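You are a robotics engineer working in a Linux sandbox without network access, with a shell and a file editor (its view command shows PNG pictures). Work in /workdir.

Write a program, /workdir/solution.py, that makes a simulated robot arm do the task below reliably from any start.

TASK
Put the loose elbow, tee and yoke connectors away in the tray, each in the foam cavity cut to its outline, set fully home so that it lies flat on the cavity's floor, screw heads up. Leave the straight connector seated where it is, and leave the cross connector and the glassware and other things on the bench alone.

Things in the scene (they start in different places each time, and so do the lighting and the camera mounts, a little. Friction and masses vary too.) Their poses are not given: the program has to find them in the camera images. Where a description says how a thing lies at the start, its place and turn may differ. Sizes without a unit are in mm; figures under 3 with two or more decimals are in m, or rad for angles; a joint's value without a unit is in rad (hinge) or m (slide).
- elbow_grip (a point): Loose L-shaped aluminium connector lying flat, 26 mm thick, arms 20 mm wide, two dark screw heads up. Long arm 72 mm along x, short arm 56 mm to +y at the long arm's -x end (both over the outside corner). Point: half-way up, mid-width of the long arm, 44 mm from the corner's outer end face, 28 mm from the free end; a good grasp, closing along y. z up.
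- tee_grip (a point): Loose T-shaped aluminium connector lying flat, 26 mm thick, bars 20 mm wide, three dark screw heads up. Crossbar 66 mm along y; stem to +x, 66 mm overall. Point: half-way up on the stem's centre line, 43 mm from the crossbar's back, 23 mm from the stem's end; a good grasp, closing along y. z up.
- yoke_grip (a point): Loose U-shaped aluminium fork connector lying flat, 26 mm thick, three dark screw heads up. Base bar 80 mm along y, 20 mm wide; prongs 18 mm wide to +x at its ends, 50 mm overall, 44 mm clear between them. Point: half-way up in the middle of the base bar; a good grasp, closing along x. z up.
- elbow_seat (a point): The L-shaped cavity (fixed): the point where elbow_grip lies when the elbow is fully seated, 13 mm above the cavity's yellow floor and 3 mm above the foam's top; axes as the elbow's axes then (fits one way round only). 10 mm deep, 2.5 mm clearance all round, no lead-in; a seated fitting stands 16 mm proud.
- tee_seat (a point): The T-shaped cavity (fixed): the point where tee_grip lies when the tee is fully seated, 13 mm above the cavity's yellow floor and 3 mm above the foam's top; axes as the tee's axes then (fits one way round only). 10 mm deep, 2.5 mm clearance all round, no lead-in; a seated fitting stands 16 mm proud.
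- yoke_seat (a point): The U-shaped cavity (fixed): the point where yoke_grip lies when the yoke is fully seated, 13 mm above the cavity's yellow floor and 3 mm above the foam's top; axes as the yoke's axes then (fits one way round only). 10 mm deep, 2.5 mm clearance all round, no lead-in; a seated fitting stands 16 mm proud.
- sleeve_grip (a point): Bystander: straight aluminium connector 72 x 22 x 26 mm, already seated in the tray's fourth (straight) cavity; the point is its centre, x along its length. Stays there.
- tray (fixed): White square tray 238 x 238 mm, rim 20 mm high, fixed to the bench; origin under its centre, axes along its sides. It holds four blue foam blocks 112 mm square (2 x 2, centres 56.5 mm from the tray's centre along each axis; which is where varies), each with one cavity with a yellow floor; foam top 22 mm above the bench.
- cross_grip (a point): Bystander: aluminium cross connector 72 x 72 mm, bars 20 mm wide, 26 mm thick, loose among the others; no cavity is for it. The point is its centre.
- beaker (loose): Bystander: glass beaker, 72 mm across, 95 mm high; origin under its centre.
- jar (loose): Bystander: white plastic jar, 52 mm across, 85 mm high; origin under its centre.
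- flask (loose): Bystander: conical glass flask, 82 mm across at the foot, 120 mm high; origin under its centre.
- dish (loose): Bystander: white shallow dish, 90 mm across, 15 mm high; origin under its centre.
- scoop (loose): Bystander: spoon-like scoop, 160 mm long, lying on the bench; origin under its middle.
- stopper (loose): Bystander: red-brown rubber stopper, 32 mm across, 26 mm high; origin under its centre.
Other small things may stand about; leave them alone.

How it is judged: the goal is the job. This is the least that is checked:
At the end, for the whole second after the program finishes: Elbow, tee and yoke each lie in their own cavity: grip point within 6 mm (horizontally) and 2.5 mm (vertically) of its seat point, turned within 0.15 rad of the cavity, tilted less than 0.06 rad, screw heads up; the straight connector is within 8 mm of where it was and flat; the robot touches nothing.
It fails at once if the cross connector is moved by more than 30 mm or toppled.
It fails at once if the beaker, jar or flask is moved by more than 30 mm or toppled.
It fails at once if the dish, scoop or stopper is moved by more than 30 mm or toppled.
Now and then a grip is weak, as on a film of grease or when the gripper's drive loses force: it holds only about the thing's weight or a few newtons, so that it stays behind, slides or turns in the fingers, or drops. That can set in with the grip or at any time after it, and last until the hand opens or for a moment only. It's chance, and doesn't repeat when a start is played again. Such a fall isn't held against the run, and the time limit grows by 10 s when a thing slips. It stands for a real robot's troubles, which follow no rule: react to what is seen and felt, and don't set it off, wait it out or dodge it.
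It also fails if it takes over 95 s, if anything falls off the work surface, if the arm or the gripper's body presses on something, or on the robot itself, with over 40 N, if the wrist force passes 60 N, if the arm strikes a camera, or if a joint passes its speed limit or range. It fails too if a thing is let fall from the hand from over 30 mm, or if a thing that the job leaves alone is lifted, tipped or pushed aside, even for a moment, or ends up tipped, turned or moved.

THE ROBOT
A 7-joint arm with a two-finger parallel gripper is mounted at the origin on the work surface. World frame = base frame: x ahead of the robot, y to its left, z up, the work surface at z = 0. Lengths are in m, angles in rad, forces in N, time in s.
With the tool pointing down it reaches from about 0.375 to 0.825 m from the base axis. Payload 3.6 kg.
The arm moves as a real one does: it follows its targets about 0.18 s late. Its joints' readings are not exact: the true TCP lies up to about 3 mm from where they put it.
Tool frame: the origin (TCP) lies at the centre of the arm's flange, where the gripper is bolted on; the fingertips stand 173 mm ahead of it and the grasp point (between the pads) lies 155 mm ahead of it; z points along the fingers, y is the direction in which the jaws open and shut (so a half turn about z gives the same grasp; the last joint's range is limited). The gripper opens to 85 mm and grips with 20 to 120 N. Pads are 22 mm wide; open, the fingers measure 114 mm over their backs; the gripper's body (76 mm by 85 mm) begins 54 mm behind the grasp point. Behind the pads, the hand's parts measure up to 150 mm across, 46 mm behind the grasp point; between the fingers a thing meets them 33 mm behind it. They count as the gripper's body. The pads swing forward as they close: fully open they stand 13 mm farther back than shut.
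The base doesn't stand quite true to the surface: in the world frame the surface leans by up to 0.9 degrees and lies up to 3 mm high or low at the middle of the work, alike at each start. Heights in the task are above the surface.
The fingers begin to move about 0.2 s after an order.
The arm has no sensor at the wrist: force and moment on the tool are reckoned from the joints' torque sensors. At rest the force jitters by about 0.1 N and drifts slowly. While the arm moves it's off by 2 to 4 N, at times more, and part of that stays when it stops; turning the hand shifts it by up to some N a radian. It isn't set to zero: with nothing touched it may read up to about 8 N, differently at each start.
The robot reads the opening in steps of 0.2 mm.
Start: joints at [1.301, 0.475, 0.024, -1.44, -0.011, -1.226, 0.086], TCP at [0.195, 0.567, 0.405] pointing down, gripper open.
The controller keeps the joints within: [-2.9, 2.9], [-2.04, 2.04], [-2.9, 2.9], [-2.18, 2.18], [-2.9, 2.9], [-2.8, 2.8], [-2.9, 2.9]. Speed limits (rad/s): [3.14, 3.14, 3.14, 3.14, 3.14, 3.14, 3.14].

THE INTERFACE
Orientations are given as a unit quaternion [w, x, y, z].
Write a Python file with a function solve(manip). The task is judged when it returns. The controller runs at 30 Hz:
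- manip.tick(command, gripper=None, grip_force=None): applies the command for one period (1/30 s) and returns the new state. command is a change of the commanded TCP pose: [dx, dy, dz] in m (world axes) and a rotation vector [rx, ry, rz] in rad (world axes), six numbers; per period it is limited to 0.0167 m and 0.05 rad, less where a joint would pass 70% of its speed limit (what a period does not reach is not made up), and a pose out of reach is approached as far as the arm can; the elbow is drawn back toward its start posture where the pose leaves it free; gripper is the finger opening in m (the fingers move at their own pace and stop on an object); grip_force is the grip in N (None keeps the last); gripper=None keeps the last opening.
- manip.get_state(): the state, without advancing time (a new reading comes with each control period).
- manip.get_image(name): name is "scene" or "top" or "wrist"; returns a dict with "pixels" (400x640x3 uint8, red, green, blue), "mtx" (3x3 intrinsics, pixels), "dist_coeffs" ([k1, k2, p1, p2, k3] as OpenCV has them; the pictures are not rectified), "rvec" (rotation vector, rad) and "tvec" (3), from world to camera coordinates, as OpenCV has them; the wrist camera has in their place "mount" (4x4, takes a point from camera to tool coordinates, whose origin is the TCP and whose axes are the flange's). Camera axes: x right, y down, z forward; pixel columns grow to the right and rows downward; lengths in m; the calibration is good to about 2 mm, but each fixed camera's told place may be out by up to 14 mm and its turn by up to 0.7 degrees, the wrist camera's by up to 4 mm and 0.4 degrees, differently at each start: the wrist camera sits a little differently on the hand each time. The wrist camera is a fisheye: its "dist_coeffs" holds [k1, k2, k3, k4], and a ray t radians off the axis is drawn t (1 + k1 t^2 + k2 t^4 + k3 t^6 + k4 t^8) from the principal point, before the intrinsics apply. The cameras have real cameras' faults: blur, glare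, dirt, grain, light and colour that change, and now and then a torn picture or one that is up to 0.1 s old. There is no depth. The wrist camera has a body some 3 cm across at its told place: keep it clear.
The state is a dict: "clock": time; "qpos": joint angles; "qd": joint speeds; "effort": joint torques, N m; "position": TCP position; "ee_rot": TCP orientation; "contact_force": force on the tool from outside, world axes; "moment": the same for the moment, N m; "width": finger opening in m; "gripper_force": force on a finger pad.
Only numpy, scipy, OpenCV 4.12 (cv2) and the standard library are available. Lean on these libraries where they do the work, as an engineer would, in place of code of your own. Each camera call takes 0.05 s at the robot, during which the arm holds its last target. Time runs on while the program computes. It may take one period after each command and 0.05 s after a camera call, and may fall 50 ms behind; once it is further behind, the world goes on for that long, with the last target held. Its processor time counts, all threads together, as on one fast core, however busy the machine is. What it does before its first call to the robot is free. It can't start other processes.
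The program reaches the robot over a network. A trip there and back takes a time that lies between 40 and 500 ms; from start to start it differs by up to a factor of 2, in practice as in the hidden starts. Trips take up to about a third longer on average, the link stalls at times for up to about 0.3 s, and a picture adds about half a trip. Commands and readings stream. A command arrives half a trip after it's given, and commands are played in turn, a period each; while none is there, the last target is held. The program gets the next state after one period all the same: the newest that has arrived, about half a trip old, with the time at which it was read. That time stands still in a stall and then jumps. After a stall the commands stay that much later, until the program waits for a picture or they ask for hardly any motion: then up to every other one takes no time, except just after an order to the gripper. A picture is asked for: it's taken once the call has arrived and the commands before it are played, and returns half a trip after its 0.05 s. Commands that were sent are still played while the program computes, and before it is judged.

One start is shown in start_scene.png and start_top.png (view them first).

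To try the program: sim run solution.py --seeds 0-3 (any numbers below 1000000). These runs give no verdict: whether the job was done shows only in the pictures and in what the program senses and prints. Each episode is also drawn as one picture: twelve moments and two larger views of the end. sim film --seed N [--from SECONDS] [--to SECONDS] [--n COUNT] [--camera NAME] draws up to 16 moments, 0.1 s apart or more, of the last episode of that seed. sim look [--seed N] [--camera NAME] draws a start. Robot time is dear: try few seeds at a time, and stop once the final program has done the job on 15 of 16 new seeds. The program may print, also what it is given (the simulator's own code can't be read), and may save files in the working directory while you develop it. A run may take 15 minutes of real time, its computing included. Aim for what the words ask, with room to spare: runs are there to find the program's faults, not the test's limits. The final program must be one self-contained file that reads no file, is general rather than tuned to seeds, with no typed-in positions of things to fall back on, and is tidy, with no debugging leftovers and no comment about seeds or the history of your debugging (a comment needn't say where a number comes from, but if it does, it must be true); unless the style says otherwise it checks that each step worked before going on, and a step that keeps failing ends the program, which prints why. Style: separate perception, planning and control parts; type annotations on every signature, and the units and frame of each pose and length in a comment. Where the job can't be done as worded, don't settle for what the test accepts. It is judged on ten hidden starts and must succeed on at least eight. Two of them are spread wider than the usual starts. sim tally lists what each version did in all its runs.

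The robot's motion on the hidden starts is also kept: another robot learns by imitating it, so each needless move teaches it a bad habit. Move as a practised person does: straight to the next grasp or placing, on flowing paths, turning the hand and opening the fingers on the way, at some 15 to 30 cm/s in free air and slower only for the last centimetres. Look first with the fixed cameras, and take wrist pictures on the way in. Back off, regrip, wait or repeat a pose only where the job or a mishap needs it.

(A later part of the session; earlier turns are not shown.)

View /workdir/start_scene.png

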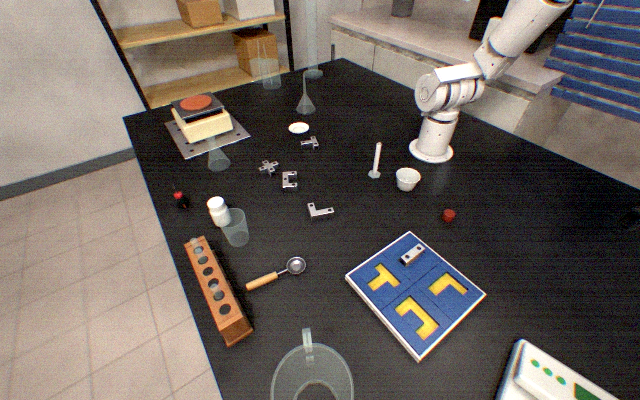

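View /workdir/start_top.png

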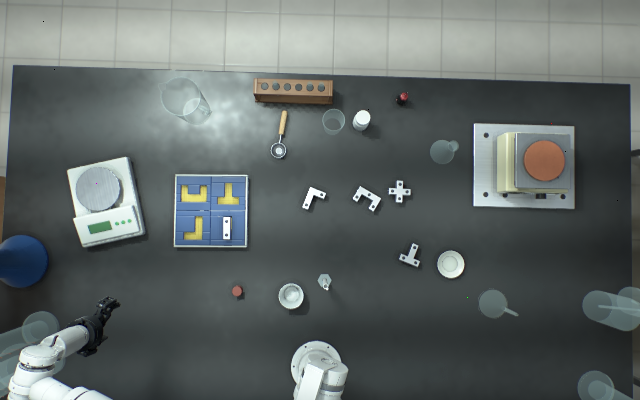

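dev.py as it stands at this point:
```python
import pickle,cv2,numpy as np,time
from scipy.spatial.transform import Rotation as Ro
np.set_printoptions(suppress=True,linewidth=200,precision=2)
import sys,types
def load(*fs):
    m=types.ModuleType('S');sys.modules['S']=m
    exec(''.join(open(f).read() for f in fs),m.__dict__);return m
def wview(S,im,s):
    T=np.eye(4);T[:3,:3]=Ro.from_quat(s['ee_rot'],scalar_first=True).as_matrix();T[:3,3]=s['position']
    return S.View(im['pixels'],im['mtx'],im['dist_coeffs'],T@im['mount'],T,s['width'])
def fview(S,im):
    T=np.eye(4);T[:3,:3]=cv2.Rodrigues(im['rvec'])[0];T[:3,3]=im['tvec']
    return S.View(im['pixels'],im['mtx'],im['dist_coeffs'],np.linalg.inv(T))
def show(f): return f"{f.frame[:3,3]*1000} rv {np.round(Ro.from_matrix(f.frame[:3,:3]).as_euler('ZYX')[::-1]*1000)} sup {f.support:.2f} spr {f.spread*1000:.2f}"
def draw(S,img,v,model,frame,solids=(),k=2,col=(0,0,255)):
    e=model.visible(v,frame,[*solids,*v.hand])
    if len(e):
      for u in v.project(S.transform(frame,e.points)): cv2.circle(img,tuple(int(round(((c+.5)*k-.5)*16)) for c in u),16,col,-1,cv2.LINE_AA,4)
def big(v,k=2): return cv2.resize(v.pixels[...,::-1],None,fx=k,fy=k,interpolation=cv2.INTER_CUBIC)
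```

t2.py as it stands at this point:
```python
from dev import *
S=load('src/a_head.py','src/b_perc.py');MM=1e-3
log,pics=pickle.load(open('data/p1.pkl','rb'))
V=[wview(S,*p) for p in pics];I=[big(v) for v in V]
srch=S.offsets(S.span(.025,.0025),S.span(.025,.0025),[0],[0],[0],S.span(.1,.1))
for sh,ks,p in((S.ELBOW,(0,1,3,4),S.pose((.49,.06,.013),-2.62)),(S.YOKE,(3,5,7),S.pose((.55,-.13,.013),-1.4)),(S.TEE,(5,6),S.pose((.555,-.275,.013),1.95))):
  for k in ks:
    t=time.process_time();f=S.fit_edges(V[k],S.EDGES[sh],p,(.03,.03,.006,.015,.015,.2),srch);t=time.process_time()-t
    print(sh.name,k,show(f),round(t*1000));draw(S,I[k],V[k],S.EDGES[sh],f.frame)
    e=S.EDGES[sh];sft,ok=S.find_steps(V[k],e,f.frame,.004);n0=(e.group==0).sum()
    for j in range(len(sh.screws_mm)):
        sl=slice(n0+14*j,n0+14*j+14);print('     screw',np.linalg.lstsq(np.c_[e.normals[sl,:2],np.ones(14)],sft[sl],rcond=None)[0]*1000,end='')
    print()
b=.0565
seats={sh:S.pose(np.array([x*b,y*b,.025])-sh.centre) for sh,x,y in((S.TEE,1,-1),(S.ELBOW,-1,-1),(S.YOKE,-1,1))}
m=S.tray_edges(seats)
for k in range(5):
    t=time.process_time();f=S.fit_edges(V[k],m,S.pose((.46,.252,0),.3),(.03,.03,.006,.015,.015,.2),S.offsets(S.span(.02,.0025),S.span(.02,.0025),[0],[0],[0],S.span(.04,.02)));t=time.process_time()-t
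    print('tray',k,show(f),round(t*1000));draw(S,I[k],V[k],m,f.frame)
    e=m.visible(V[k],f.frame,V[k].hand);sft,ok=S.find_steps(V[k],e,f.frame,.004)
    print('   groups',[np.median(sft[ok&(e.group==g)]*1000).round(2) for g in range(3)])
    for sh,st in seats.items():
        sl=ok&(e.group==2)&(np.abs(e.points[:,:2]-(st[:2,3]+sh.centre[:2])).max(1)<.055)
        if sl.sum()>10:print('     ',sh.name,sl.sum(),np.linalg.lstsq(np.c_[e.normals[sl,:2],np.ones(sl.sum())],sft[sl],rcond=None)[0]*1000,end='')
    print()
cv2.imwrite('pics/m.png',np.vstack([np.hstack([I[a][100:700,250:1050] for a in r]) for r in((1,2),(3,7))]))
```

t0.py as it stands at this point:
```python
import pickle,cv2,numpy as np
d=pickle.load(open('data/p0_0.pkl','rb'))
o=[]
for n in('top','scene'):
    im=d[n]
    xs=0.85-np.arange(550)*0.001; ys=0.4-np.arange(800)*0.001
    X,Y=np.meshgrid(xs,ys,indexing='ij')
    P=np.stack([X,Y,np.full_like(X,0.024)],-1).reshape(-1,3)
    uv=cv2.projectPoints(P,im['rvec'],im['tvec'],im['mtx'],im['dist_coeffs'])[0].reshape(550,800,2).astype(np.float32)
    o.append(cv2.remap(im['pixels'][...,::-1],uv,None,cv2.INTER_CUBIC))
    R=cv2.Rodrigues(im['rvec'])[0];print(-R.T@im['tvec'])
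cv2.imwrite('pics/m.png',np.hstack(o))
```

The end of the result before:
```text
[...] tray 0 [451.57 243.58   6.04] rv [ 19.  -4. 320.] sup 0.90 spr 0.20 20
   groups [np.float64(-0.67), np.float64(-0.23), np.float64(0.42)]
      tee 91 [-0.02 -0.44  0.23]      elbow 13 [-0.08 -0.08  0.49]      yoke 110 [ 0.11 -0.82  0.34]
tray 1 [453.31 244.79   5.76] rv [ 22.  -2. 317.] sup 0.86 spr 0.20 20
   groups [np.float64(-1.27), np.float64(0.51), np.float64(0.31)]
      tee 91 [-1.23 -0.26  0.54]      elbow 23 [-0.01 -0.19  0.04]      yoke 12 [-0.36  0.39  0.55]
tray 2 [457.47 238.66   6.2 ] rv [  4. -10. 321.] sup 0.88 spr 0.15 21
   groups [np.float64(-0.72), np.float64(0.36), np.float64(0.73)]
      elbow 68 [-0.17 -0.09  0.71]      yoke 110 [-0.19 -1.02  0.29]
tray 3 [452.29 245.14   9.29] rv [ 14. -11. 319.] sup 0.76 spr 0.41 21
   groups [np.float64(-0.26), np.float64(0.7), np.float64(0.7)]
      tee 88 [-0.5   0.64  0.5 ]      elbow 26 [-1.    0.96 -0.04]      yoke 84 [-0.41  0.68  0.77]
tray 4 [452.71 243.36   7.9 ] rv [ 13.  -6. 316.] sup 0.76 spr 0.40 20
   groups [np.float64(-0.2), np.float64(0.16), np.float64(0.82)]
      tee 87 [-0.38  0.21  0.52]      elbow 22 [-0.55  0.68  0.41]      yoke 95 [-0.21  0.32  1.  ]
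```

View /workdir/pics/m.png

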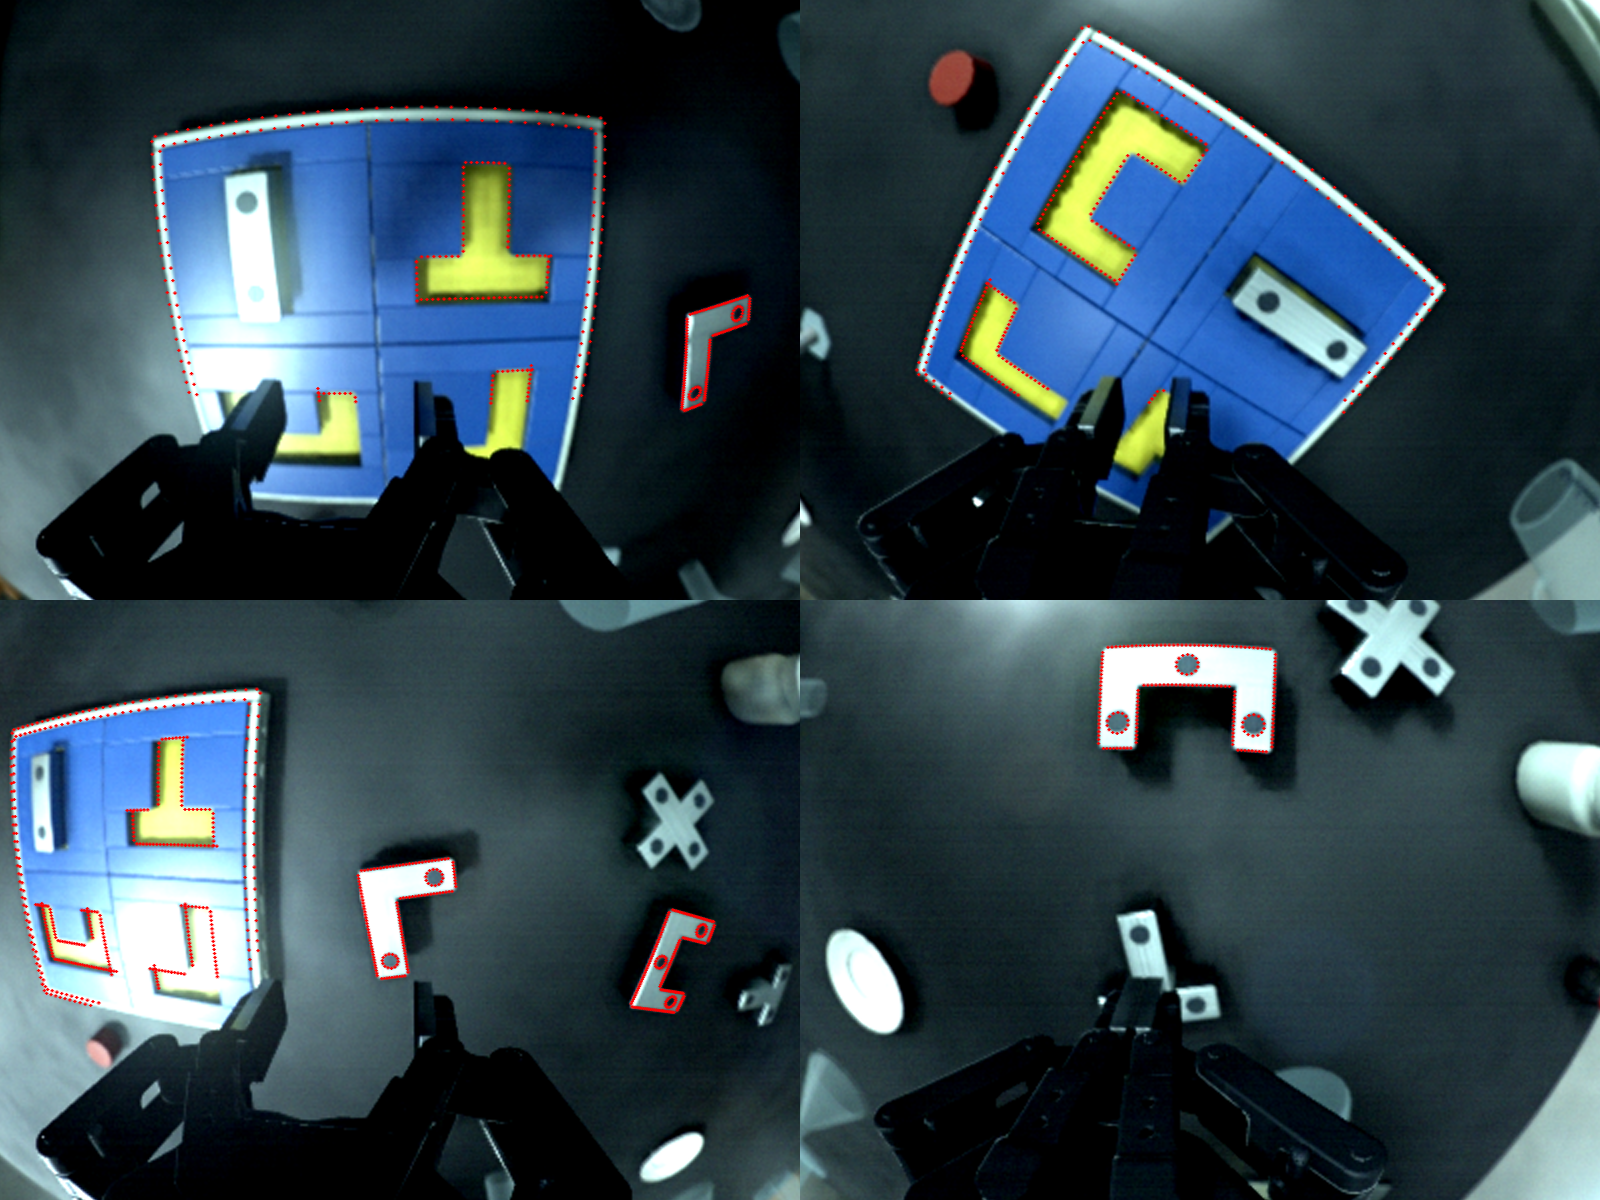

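```bash
cd /workdir; cat > src/c_search.py <<'E'
# ---------------------------------------------------------------- searching a wide area

FOAM = Shape("foam", (), ((-112, -112), (112, -112), (112, 112), (-112, 112)), ())
WORK_AREA = ((0.56, 0.0), (0.36, 0.64))  # m, world: centre and half sizes of a box round the arm's reach


@dataclass
class Match:
    """A place where a picture looks like a shape."""

    frame: Pose  # on the plane that was searched
    score: float  # normalised correlation


def plane_grid(centre: Sequence[float], half: Sequence[float], z: float, cell: float) -> tuple[Pose, tuple[int, int]]:
    """A level grid (m, world) with square cells, as `View.flatten` takes it, and its size in cells."""
    grid = pose([centre[0] - half[0], centre[1] - half[1], z]) @ np.diag([cell, cell, 1, 1])
    return grid, (int(2 * half[0] / cell) + 1, int(2 * half[1] / cell) + 1)


def stencil(shape: Shape, yaw: float, cell: float, grow: float) -> tuple[Array, Array, Array]:
    """A shape grown by `grow` (m) and turned by `yaw` (rad), drawn on cells of size `cell` (m).

    Returns the drawing, a mask with a border round it, and the cell at which the shape's origin lies.
    """
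    fine = 4
    turn = pose([0, 0, 0], yaw)[:2, :2].T
    border = shape.outline(grow + 2.5 * cell) @ turn / cell
    origin = -np.floor(border.min(0))
    size = (np.ceil(border.max(0)) + origin + 1).astype(int)

    def on_canvas(points: Array) -> Array:
        return np.round((points @ turn / cell + origin + 0.5) * fine - 0.5).astype(np.int32)

    body, mask = np.zeros((2, size[1] * fine, size[0] * fine), np.float32)
    cv2.fillPoly(body, [on_canvas(shape.outline(grow))], 1)
    cv2.fillPoly(mask, [on_canvas(shape.outline(grow + 2.5 * cell))], 1)
    for screw in shape.screws_mm if grow == 0 else ():
        cv2.circle(body, on_canvas(np.array(screw) * MM).tolist(), round(fine * SCREW_RADIUS / cell), 0.3, -1)
    body, mask = (cv2.resize(a, size.tolist(), interpolation=cv2.INTER_AREA) for a in (body, mask))
    return cv2.GaussianBlur(body, (0, 0), 0.6), (mask > 0.5).astype(np.uint8), origin


def match_shape(view: View, image: Array, shape: Shape, grid: tuple[Pose, tuple[int, int]], yaws: Array,
                count: int = 1, grow: float = 0.0, masked: bool = True) -> list[Match]:
    """The `count` best separate places on `grid` where `image` shows the shape, bright, at one of `yaws` (rad)."""
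    flat = view.flatten(image, *grid)
    cell = grid[0][0, 0]
    scores = np.full((len(yaws), *flat.shape), -1, np.float32)
    for layer, yaw in zip(scores, yaws):
        body, mask, origin = stencil(shape, yaw, cell, grow)
        score = cv2.matchTemplate(flat, body, cv2.TM_CCOEFF_NORMED, mask=mask if masked else None)
        column, row = origin.astype(int)
        layer[row:row + score.shape[0], column:column + score.shape[1]] = np.nan_to_num(score, posinf=0, neginf=0)
    best = scores.max(0)
    matches = []
    for _ in range(count):
        _, score, _, (column, row) = cv2.minMaxLoc(best)
        position = transform(grid[0], np.array([column, row, 0]))
        matches.append(Match(pose(position, yaws[scores[:, row, column].argmax()]), score))
        cv2.circle(best, (column, row), round(0.025 / cell), -1, -1)
    return matches


def find_connector(view: View, shape: Shape, centre: Sequence[float], half: Sequence[float],
                   z: float) -> list[Match]:
    """Likely grip-point frames, best first, of a connector whose grip point is at height z in a box (m, world)."""
    image = view.channels[BRIGHT]
    top = z + THICKNESS / 2
    yaws = np.radians(np.arange(0, 90 if shape is CROSS else 360, 15))
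    matches = []
    for rough in match_shape(view, image, shape, plane_grid(centre, half, top, 5 * MM), yaws, 6, masked=False):
        middle = transform(rough.frame, shape.centre)
        fine, = match_shape(view, image, shape, plane_grid(middle, (0.07, 0.07), top, 2.5 * MM),
                            yaw_of(rough.frame) + span(0.21, 0.07))
        fine.frame[2, 3] = z
        matches.append(fine)
    return sorted(matches, key=lambda match: -match.score)


def find_connectors(view: View, tray: Pose) -> dict[Shape, Match]:
    """The loose connectors and the cross on the bench, each in a place of its own."""
    shapes = (*LOOSE, CROSS)
    candidates = []
    for shape in shapes:
        found = [m for m in find_connector(view, shape, *WORK_AREA, THICKNESS / 2) if not over_tray(tray, m.frame)]
        candidates.append(found + [Match(pose([0, 0, 0]), 0.0)])

    def merit(choice: Sequence[Match]) -> float:
        middles = [transform(m.frame, s.centre) for s, m in zip(shapes, choice) if m.score > 0]
        clash = any(np.linalg.norm(a - b) < 0.045 for a, b in itertools.combinations(middles, 2))
        return -np.inf if clash else sum(m.score for m in choice)

    return dict(zip(shapes, max(itertools.product(*(c[:3] + c[-1:] for c in candidates)), key=merit)))


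def over_tray(tray: Pose, frame: Pose) -> bool:
    """Whether the origin of `frame` lies over the tray."""
    return bool(np.abs((np.linalg.inv(tray) @ frame)[:2, 3]).max() < TRAY_HALF)


def find_tray(view: View) -> tuple[Pose, dict[Shape, Pose], float]:
    """The tray's pose, each connector's seat in the tray frame, and the worst cavity's match score."""
    yellow = view.channels[YELLOW]
    tray = match_shape(view, -yellow, FOAM, plane_grid(*WORK_AREA, FOAM_Z, 6 * MM),
                       np.radians(np.arange(-45, 45, 5)), masked=False)[0].frame @ pose([0, 0, -FOAM_Z])
    blocks = [np.array([x, y, FLOOR_Z + THICKNESS / 2]) for x in (-BLOCK_CENTRE, BLOCK_CENTRE)
              for y in (-BLOCK_CENTRE, BLOCK_CENTRE)]
    matches = {(shape, i): match_shape(view, yellow, shape,
                                       plane_grid(transform(tray, block), (0.08, 0.08), FOAM_Z - 5 * MM, 3 * MM),
                                       yaw_of(tray) + np.arange(4) * np.pi / 2, grow=CLEARANCE)[0]
               for shape in LOOSE for i, block in enumerate(blocks)}
    order = max(itertools.permutations(range(4), 3), key=lambda p: sum(matches[k].score for k in zip(LOOSE, p)))
    seats = {shape: pose(blocks[i], yaw_of(matches[shape, i].frame) - yaw_of(tray)) @ pose(-shape.centre)
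             for shape, i in zip(LOOSE, order)}
    search = offsets(span(0.009, 0.003), span(0.009, 0.003), [0], [0], [0], span(0.06, 0.03))
    tray = fit_edges(view, tray_edges(seats), tray, (0.01, 0.01, 1e-4, 1e-4, 1e-4, 0.1), search).frame
    return tray, seats, min(matches[k].score for k in zip(LOOSE, order))


def find_clutter(view: View, tray: Pose, connectors: dict[Shape, Pose]) -> Array:
    """Points (n, 2) in m, world, on the outlines of all else that stands on the bench, seen from above."""
    cell = 5 * MM
    grid, size = plane_grid(*WORK_AREA, 0.03, cell)
    flat = view.flatten(cv2.GaussianBlur(view.channels[BRIGHT], (0, 0), 0.8), grid, size)
    relief = cv2.magnitude(*(cv2.Sobel(d, cv2.CV_32F, dx, 1 - dx) for dx in (0, 1)
                             for d in [flat - cv2.GaussianBlur(flat, (0, 0), 3)]))
    busy = (relief > max(0.07, 4 * float(np.median(relief)))).astype(np.uint8)
    for shape, frame in [(FOAM, tray), *connectors.items()]:
        corners = shape.outline(0.028 if shape is FOAM else 0.018)
        cells = transform(np.linalg.inv(grid) @ frame, np.c_[corners, np.zeros(len(corners))])
        cv2.fillPoly(busy, [np.round(cells[:, :2]).astype(np.int32)], 0)
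    _, labels, stats, _ = cv2.connectedComponentsWithStats(busy)
    rows, columns = np.nonzero((busy > 0) & (stats[labels, cv2.CC_STAT_AREA] >= 15))
    return transform(grid, np.c_[columns, rows, np.zeros(len(rows))])[:, :2]


E
cat > t3.py <<'E'
from dev import *
S=load('src/a_head.py','src/b_perc.py','src/c_search.py');MM=1e-3
d=pickle.load(open('data/p0_0.pkl','rb'))
O=[]
for sd in range(10,50):
    im=dict(d['top']);im['pixels']=cv2.imread(f'looks/top_{sd}.png')[...,::-1].copy()
    v=fview(S,im);t=time.process_time()
    tray,seats,sc=S.find_tray(v);t1=time.process_time()
    c=S.find_connectors(v,tray);t2=time.process_time()
    cl=S.find_clutter(v,tray,{s:m.frame for s,m in c.items()})
    print(sd,round(sc,2),[round(m.score,2) for m in c.values()],round(t1-t,2),round(t2-t1,2),[round(S.yaw_of(s),1) for s in seats.values()])
    I=cv2.resize(v.pixels[...,::-1],None,fx=1,fy=1).copy()
    for u in v.project(np.c_[cl,np.full(len(cl),.03)]): I[int(np.clip(u[1],0,399)),int(u[0])]=(255,0,255)
    for (s,f),col in zip([(s,m.frame) for s,m in c.items()]+[(s,tray@f) for s,f in seats.items()],[(0,0,255),(0,200,0),(255,0,0),(0,128,255)]*2):
        o=s.outline(.004);cv2.polylines(I,[np.round(v.project(S.transform(f,np.c_[o,np.full(len(o),.005)]))*16).astype(np.int32)],True,col,1,cv2.LINE_AA,4)
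    O.append(I[80:320,140:480])
for k in range(2):
  cv2.imwrite(f'pics/m{k}.png',np.vstack([np.hstack(O[k*20+i:k*20+i+5]) for i in range(0,20,5)]))
E
OMP_NUM_THREADS=1 python3 t3.py
```

View /workdir/pics/m0.png

```text
10 0.94 [0.96, 0.95, 0.97, 0.95] 0.12 0.33 [0.0, 0.0, 0.0]
11 0.31 [0.81, 0.83, 0.89, 0.68] 0.11 0.32 [1.6, -1.6, 3.1]
12 0.34 [0.94, 0.93, 0.86, 0.96] 0.1 0.31 [1.6, 1.6, 1.6]
13 0.38 [0.95, 0.97, 0.95, 0.95] 0.1 0.32 [3.1, 0.0, -1.6]
14 0.26 [0.95, 0.88, 0.94, 0.91] 0.1 0.33 [-1.6, 0.0, 3.1]
15 0.34 [0.95, 0.95, 0.94, 0.95] 0.1 0.32 [1.6, 0.0, 3.1]
16 0.93 [0.95, 0.95, 0.95, 0.93] 0.1 0.32 [0.0, 0.0, 0.0]
17 0.33 [0.96, 0.96, 0.96, 0.95] 0.11 0.31 [0.0, 3.1, 3.1]
18 0.37 [0.93, 0.85, 0.86, 0.87] 0.11 0.33 [-1.6, 3.1, -1.6]
19 0.4 [0.95, 0.95, 0.97, 0.96] 0.1 0.32 [0.0, 0.0, -1.6]
20 0.4 [0.95, 0.93, 0.94, 0.93] 0.1 0.33 [1.6, 3.1, 3.1]
21 0.27 [0.96, 0.94, 0.95, 0.95] 0.11 0.32 [-1.6, 3.1, 0.0]
22 0.43 [0.95, 0.95, 0.95, 0.94] 0.1 0.32 [-1.6, -1.6, 3.1]
23 0.09 [0.95, 0.97, 0.96, 0.93] 0.1 0.3 [0.0, -1.6, 1.6]
24 0.34 [0.96, 0.94, 0.96, 0.64] 0.1 0.31 [0.0, -1.6, 3.1]
25 0.35 [0.96, 0.97, 0.95, 0.95] 0.1 0.3 [0.0, -1.6, 0.0]
26 0.43 [0.96, 0.96, 0.9, 0.96] 0.1 0.3 [-1.6, 1.6, 3.1]
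27 0.96 [0.97, 0.96, 0.96, 0.94] 0.11 0.31 [0.0, 0.0, 0.0]
28 0.25 [0.87, 0.97, 0.85, 0.93] 0.1 0.29 [0.0, 0.0, 1.6]
29 0.34 [0.91, 0.95, 0.94, 0.96] 0.1 0.31 [1.6, 1.6, 1.6]
30 0.42 [0.95, 0.95, 0.96, 0.95] 0.1 0.31 [3.1, 3.1, 1.6]
31 0.95 [0.96, 0.93, 0.94, 0.95] 0.1 0.3 [0.0, 0.0, 0.0]
32 0.41 [0.96, 0.96, 0.93, 0.95] 0.1 0.3 [3.1, 1.6, 1.6]
33 0.36 [0.97, 0.95, 0.96, 0.94] 0.1 0.31 [1.6, 0.0, 1.6]
34 0.27 [0.96, 0.94, 0.97, 0.93] 0.1 0.29 [-1.6, -1.6, 1.6]
35 0.28 [0.96, 0.95, 0.94, 0.94] 0.1 0.3 [3.1, 3.1, 3.1]
36 0.41 [0.96, 0.97, 0.95, 0.94] 0.1 0.3 [0.0, 3.1, -1.6]
37 0.38 [0.97, 0.96, 0.97, 0.95] 0.1 0.32 [-1.6, 1.6, 1.6]
38 0.48 [0.94, 0.92, 0.93, 0.93] 0.1 0.31 [-1.6, 0.0, 1.6]
39 0.27 [0.95, 0.88, 0.89, 0.95] 0.11 0.32 [1.6, -1.6, 1.6]
40 0.33 [0.97, 0.97, 0.97, 0.95] 0.1 0.3 [0.0, 1.6, -1.6]
41 0.41 [0.96, 0.96, 0.97, 0.93] 0.1 0.32 [1.6, 1.6, 0.0]
42 0.23 [0.97, 0.95, 0.96, 0.63] 0.1 0.32 [1.6, 0.0, 0.0]
43 0.41 [0.97, 0.96, 0.94, 0.95] 0.1 0.31 [1.6, 1.6, -1.6]
44 0.96 [0.95, 0.96, 0.95, 0.95] 0.1 0.3 [0.0, 0.0, 0.0]
45 0.41 [0.97, 0.93, 0.96, 0.95] 0.11 0.31 [1.6, -1.6, 1.6]
46 0.31 [0.97, 0.97, 0.95, 0.96] 0.09 0.32 [1.6, 1.6, 0.0]
47 0.35 [0.88, 0.95, 0.95, 0.95] 0.11 0.32 [1.6, 1.6, 3.1]
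48 0.43 [0.96, 0.96, 0.94, 0.94] 0.1 0.3 [-1.6, 3.1, -1.6]
49 0.29 [0.9, 0.97, 0.96, 0.94] 0.1 0.32 [1.6, 3.1, -1.6]
```

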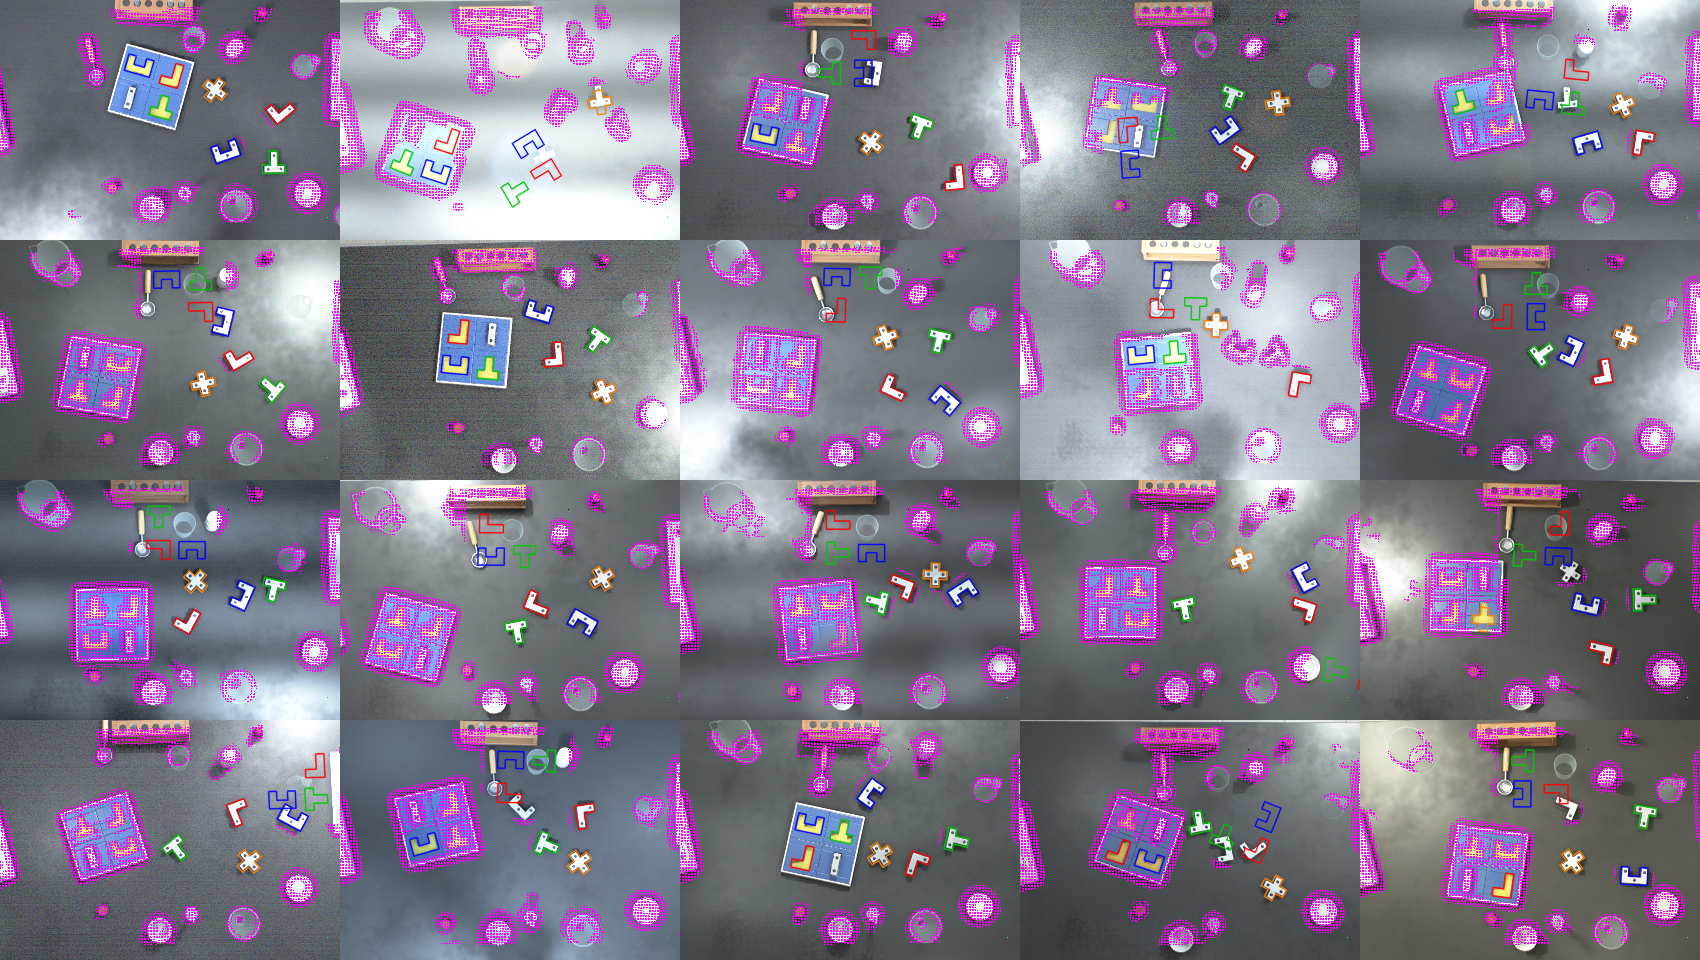

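```bash
cd /workdir; python3 - <<'E'
s=open('src/c_search.py').read()
a=s.index('def find_tray'); b=s.index('    blocks = [np.array')
s=s[:a]+'''def find_tray(view: View) -> tuple[Pose, dict[Shape, Pose], float]:
    """The tray's pose, each connector's seat in the tray frame, and the worst cavity's match score."""
    yellow = view.channels[YELLOW]
    grid = plane_grid(*WORK_AREA, FOAM_Z, 8 * MM)
    blueness = np.clip(np.median(view.flatten(yellow, *grid)) - yellow, 0, 0.08)
    foam = cv2.morphologyEx(blueness, cv2.MORPH_CLOSE, cv2.getStructuringElement(cv2.MORPH_ELLIPSE, (17, 17)))
    tray = match_shape(view, foam, FOAM, grid, np.radians(np.arange(-45, 45, 5)))[0].frame @ pose([0, 0, -FOAM_Z])
'''+s[b:]
open('src/c_search.py','w').write(s)
E
OMP_NUM_THREADS=1 python3 t3.py
```

View /workdir/pics/m0.png

```text
10 0.96 [0.96, 0.95, 0.97, 0.95] 0.16 0.31 [0.0, 0.0, 0.0]
11 0.92 [0.66, 0.91, 0.52, 0.9] 0.15 0.3 [0.0, 0.0, 0.0]
12 0.97 [0.94, 0.93, 0.96, 0.96] 0.15 0.31 [0.0, 0.0, 0.0]
13 0.96 [0.95, 0.97, 0.95, 0.95] 0.15 0.31 [0.0, 0.0, 0.0]
14 0.96 [0.95, 0.92, 0.94, 0.91] 0.15 0.29 [0.0, 0.0, 0.0]
15 0.96 [0.95, 0.95, 0.94, 0.95] 0.14 0.3 [0.0, 0.0, 0.0]
16 0.95 [0.95, 0.95, 0.95, 0.93] 0.15 0.29 [0.0, 0.0, 0.0]
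17 0.95 [0.96, 0.96, 0.96, 0.95] 0.16 0.3 [0.0, 0.0, 0.0]
18 0.94 [0.93, 0.49, 0.64, 0.87] 0.15 0.3 [0.0, 0.0, 0.0]
19 0.97 [0.95, 0.95, 0.97, 0.96] 0.16 0.3 [0.0, 0.0, 0.0]
20 0.97 [0.95, 0.93, 0.94, 0.93] 0.15 0.31 [0.0, 0.0, 0.0]
21 0.96 [0.96, 0.94, 0.95, 0.95] 0.15 0.3 [0.0, 0.0, 0.0]
22 0.91 [0.95, 0.95, 0.95, 0.94] 0.16 0.31 [0.0, 0.0, 0.0]
23 0.96 [0.95, 0.97, 0.96, 0.93] 0.16 0.31 [0.0, 0.0, 0.0]
24 0.95 [0.96, 0.94, 0.96, 0.95] 0.17 0.3 [0.0, 0.0, 0.0]
25 0.94 [0.96, 0.97, 0.95, 0.95] 0.15 0.3 [0.0, 0.0, 0.0]
26 0.95 [0.96, 0.96, 0.96, 0.96] 0.16 0.3 [0.0, 0.0, 0.0]
27 0.96 [0.97, 0.96, 0.96, 0.94] 0.15 0.32 [0.0, 0.0, 0.0]
28 0.95 [0.95, 0.97, 0.96, 0.93] 0.16 0.31 [0.0, 0.0, 0.0]
29 0.97 [0.97, 0.95, 0.94, 0.96] 0.16 0.32 [0.0, 0.0, 0.0]
30 0.96 [0.95, 0.95, 0.96, 0.95] 0.16 0.31 [0.0, 0.0, 0.0]
31 0.97 [0.96, 0.93, 0.94, 0.95] 0.16 0.32 [0.0, 0.0, 0.0]
32 0.96 [0.96, 0.96, 0.93, 0.95] 0.16 0.31 [0.0, 0.0, 0.0]
33 0.97 [0.97, 0.95, 0.96, 0.94] 0.16 0.3 [0.0, 0.0, 0.0]
34 0.96 [0.96, 0.94, 0.97, 0.93] 0.15 0.3 [0.0, 0.0, 0.0]
35 0.98 [0.96, 0.95, 0.94, 0.94] 0.16 0.3 [0.0, 0.0, 0.0]
36 0.96 [0.96, 0.97, 0.95, 0.94] 0.16 0.32 [0.0, 0.0, 0.0]
37 0.94 [0.97, 0.96, 0.97, 0.95] 0.15 0.31 [0.0, 0.0, 0.0]
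38 0.96 [0.94, 0.92, 0.93, 0.93] 0.16 0.29 [0.0, 0.0, 0.0]
39 0.93 [0.95, 0.92, 0.92, 0.95] 0.15 0.29 [0.0, 0.0, 0.0]
40 0.95 [0.97, 0.97, 0.97, 0.95] 0.16 0.31 [0.0, 0.0, 0.0]
41 0.98 [0.96, 0.96, 0.97, 0.93] 0.16 0.3 [0.0, 0.0, 0.0]
42 0.96 [0.97, 0.95, 0.96, 0.93] 0.15 0.3 [0.0, 0.0, 0.0]
43 0.96 [0.97, 0.96, 0.94, 0.95] 0.15 0.3 [0.0, 0.0, 0.0]
44 0.97 [0.95, 0.96, 0.95, 0.95] 0.15 0.31 [0.0, 0.0, 0.0]
45 0.96 [0.97, 0.93, 0.96, 0.95] 0.16 0.31 [0.0, 0.0, 0.0]
46 0.95 [0.97, 0.97, 0.95, 0.96] 0.15 0.3 [0.0, 0.0, 0.0]
47 0.96 [0.96, 0.95, 0.95, 0.95] 0.16 0.33 [0.0, 0.0, 0.0]
48 0.97 [0.96, 0.96, 0.94, 0.94] 0.17 0.32 [0.0, 0.0, 0.0]
49 0.96 [0.98, 0.97, 0.96, 0.94] 0.17 0.31 [0.0, 0.0, 0.0]
```

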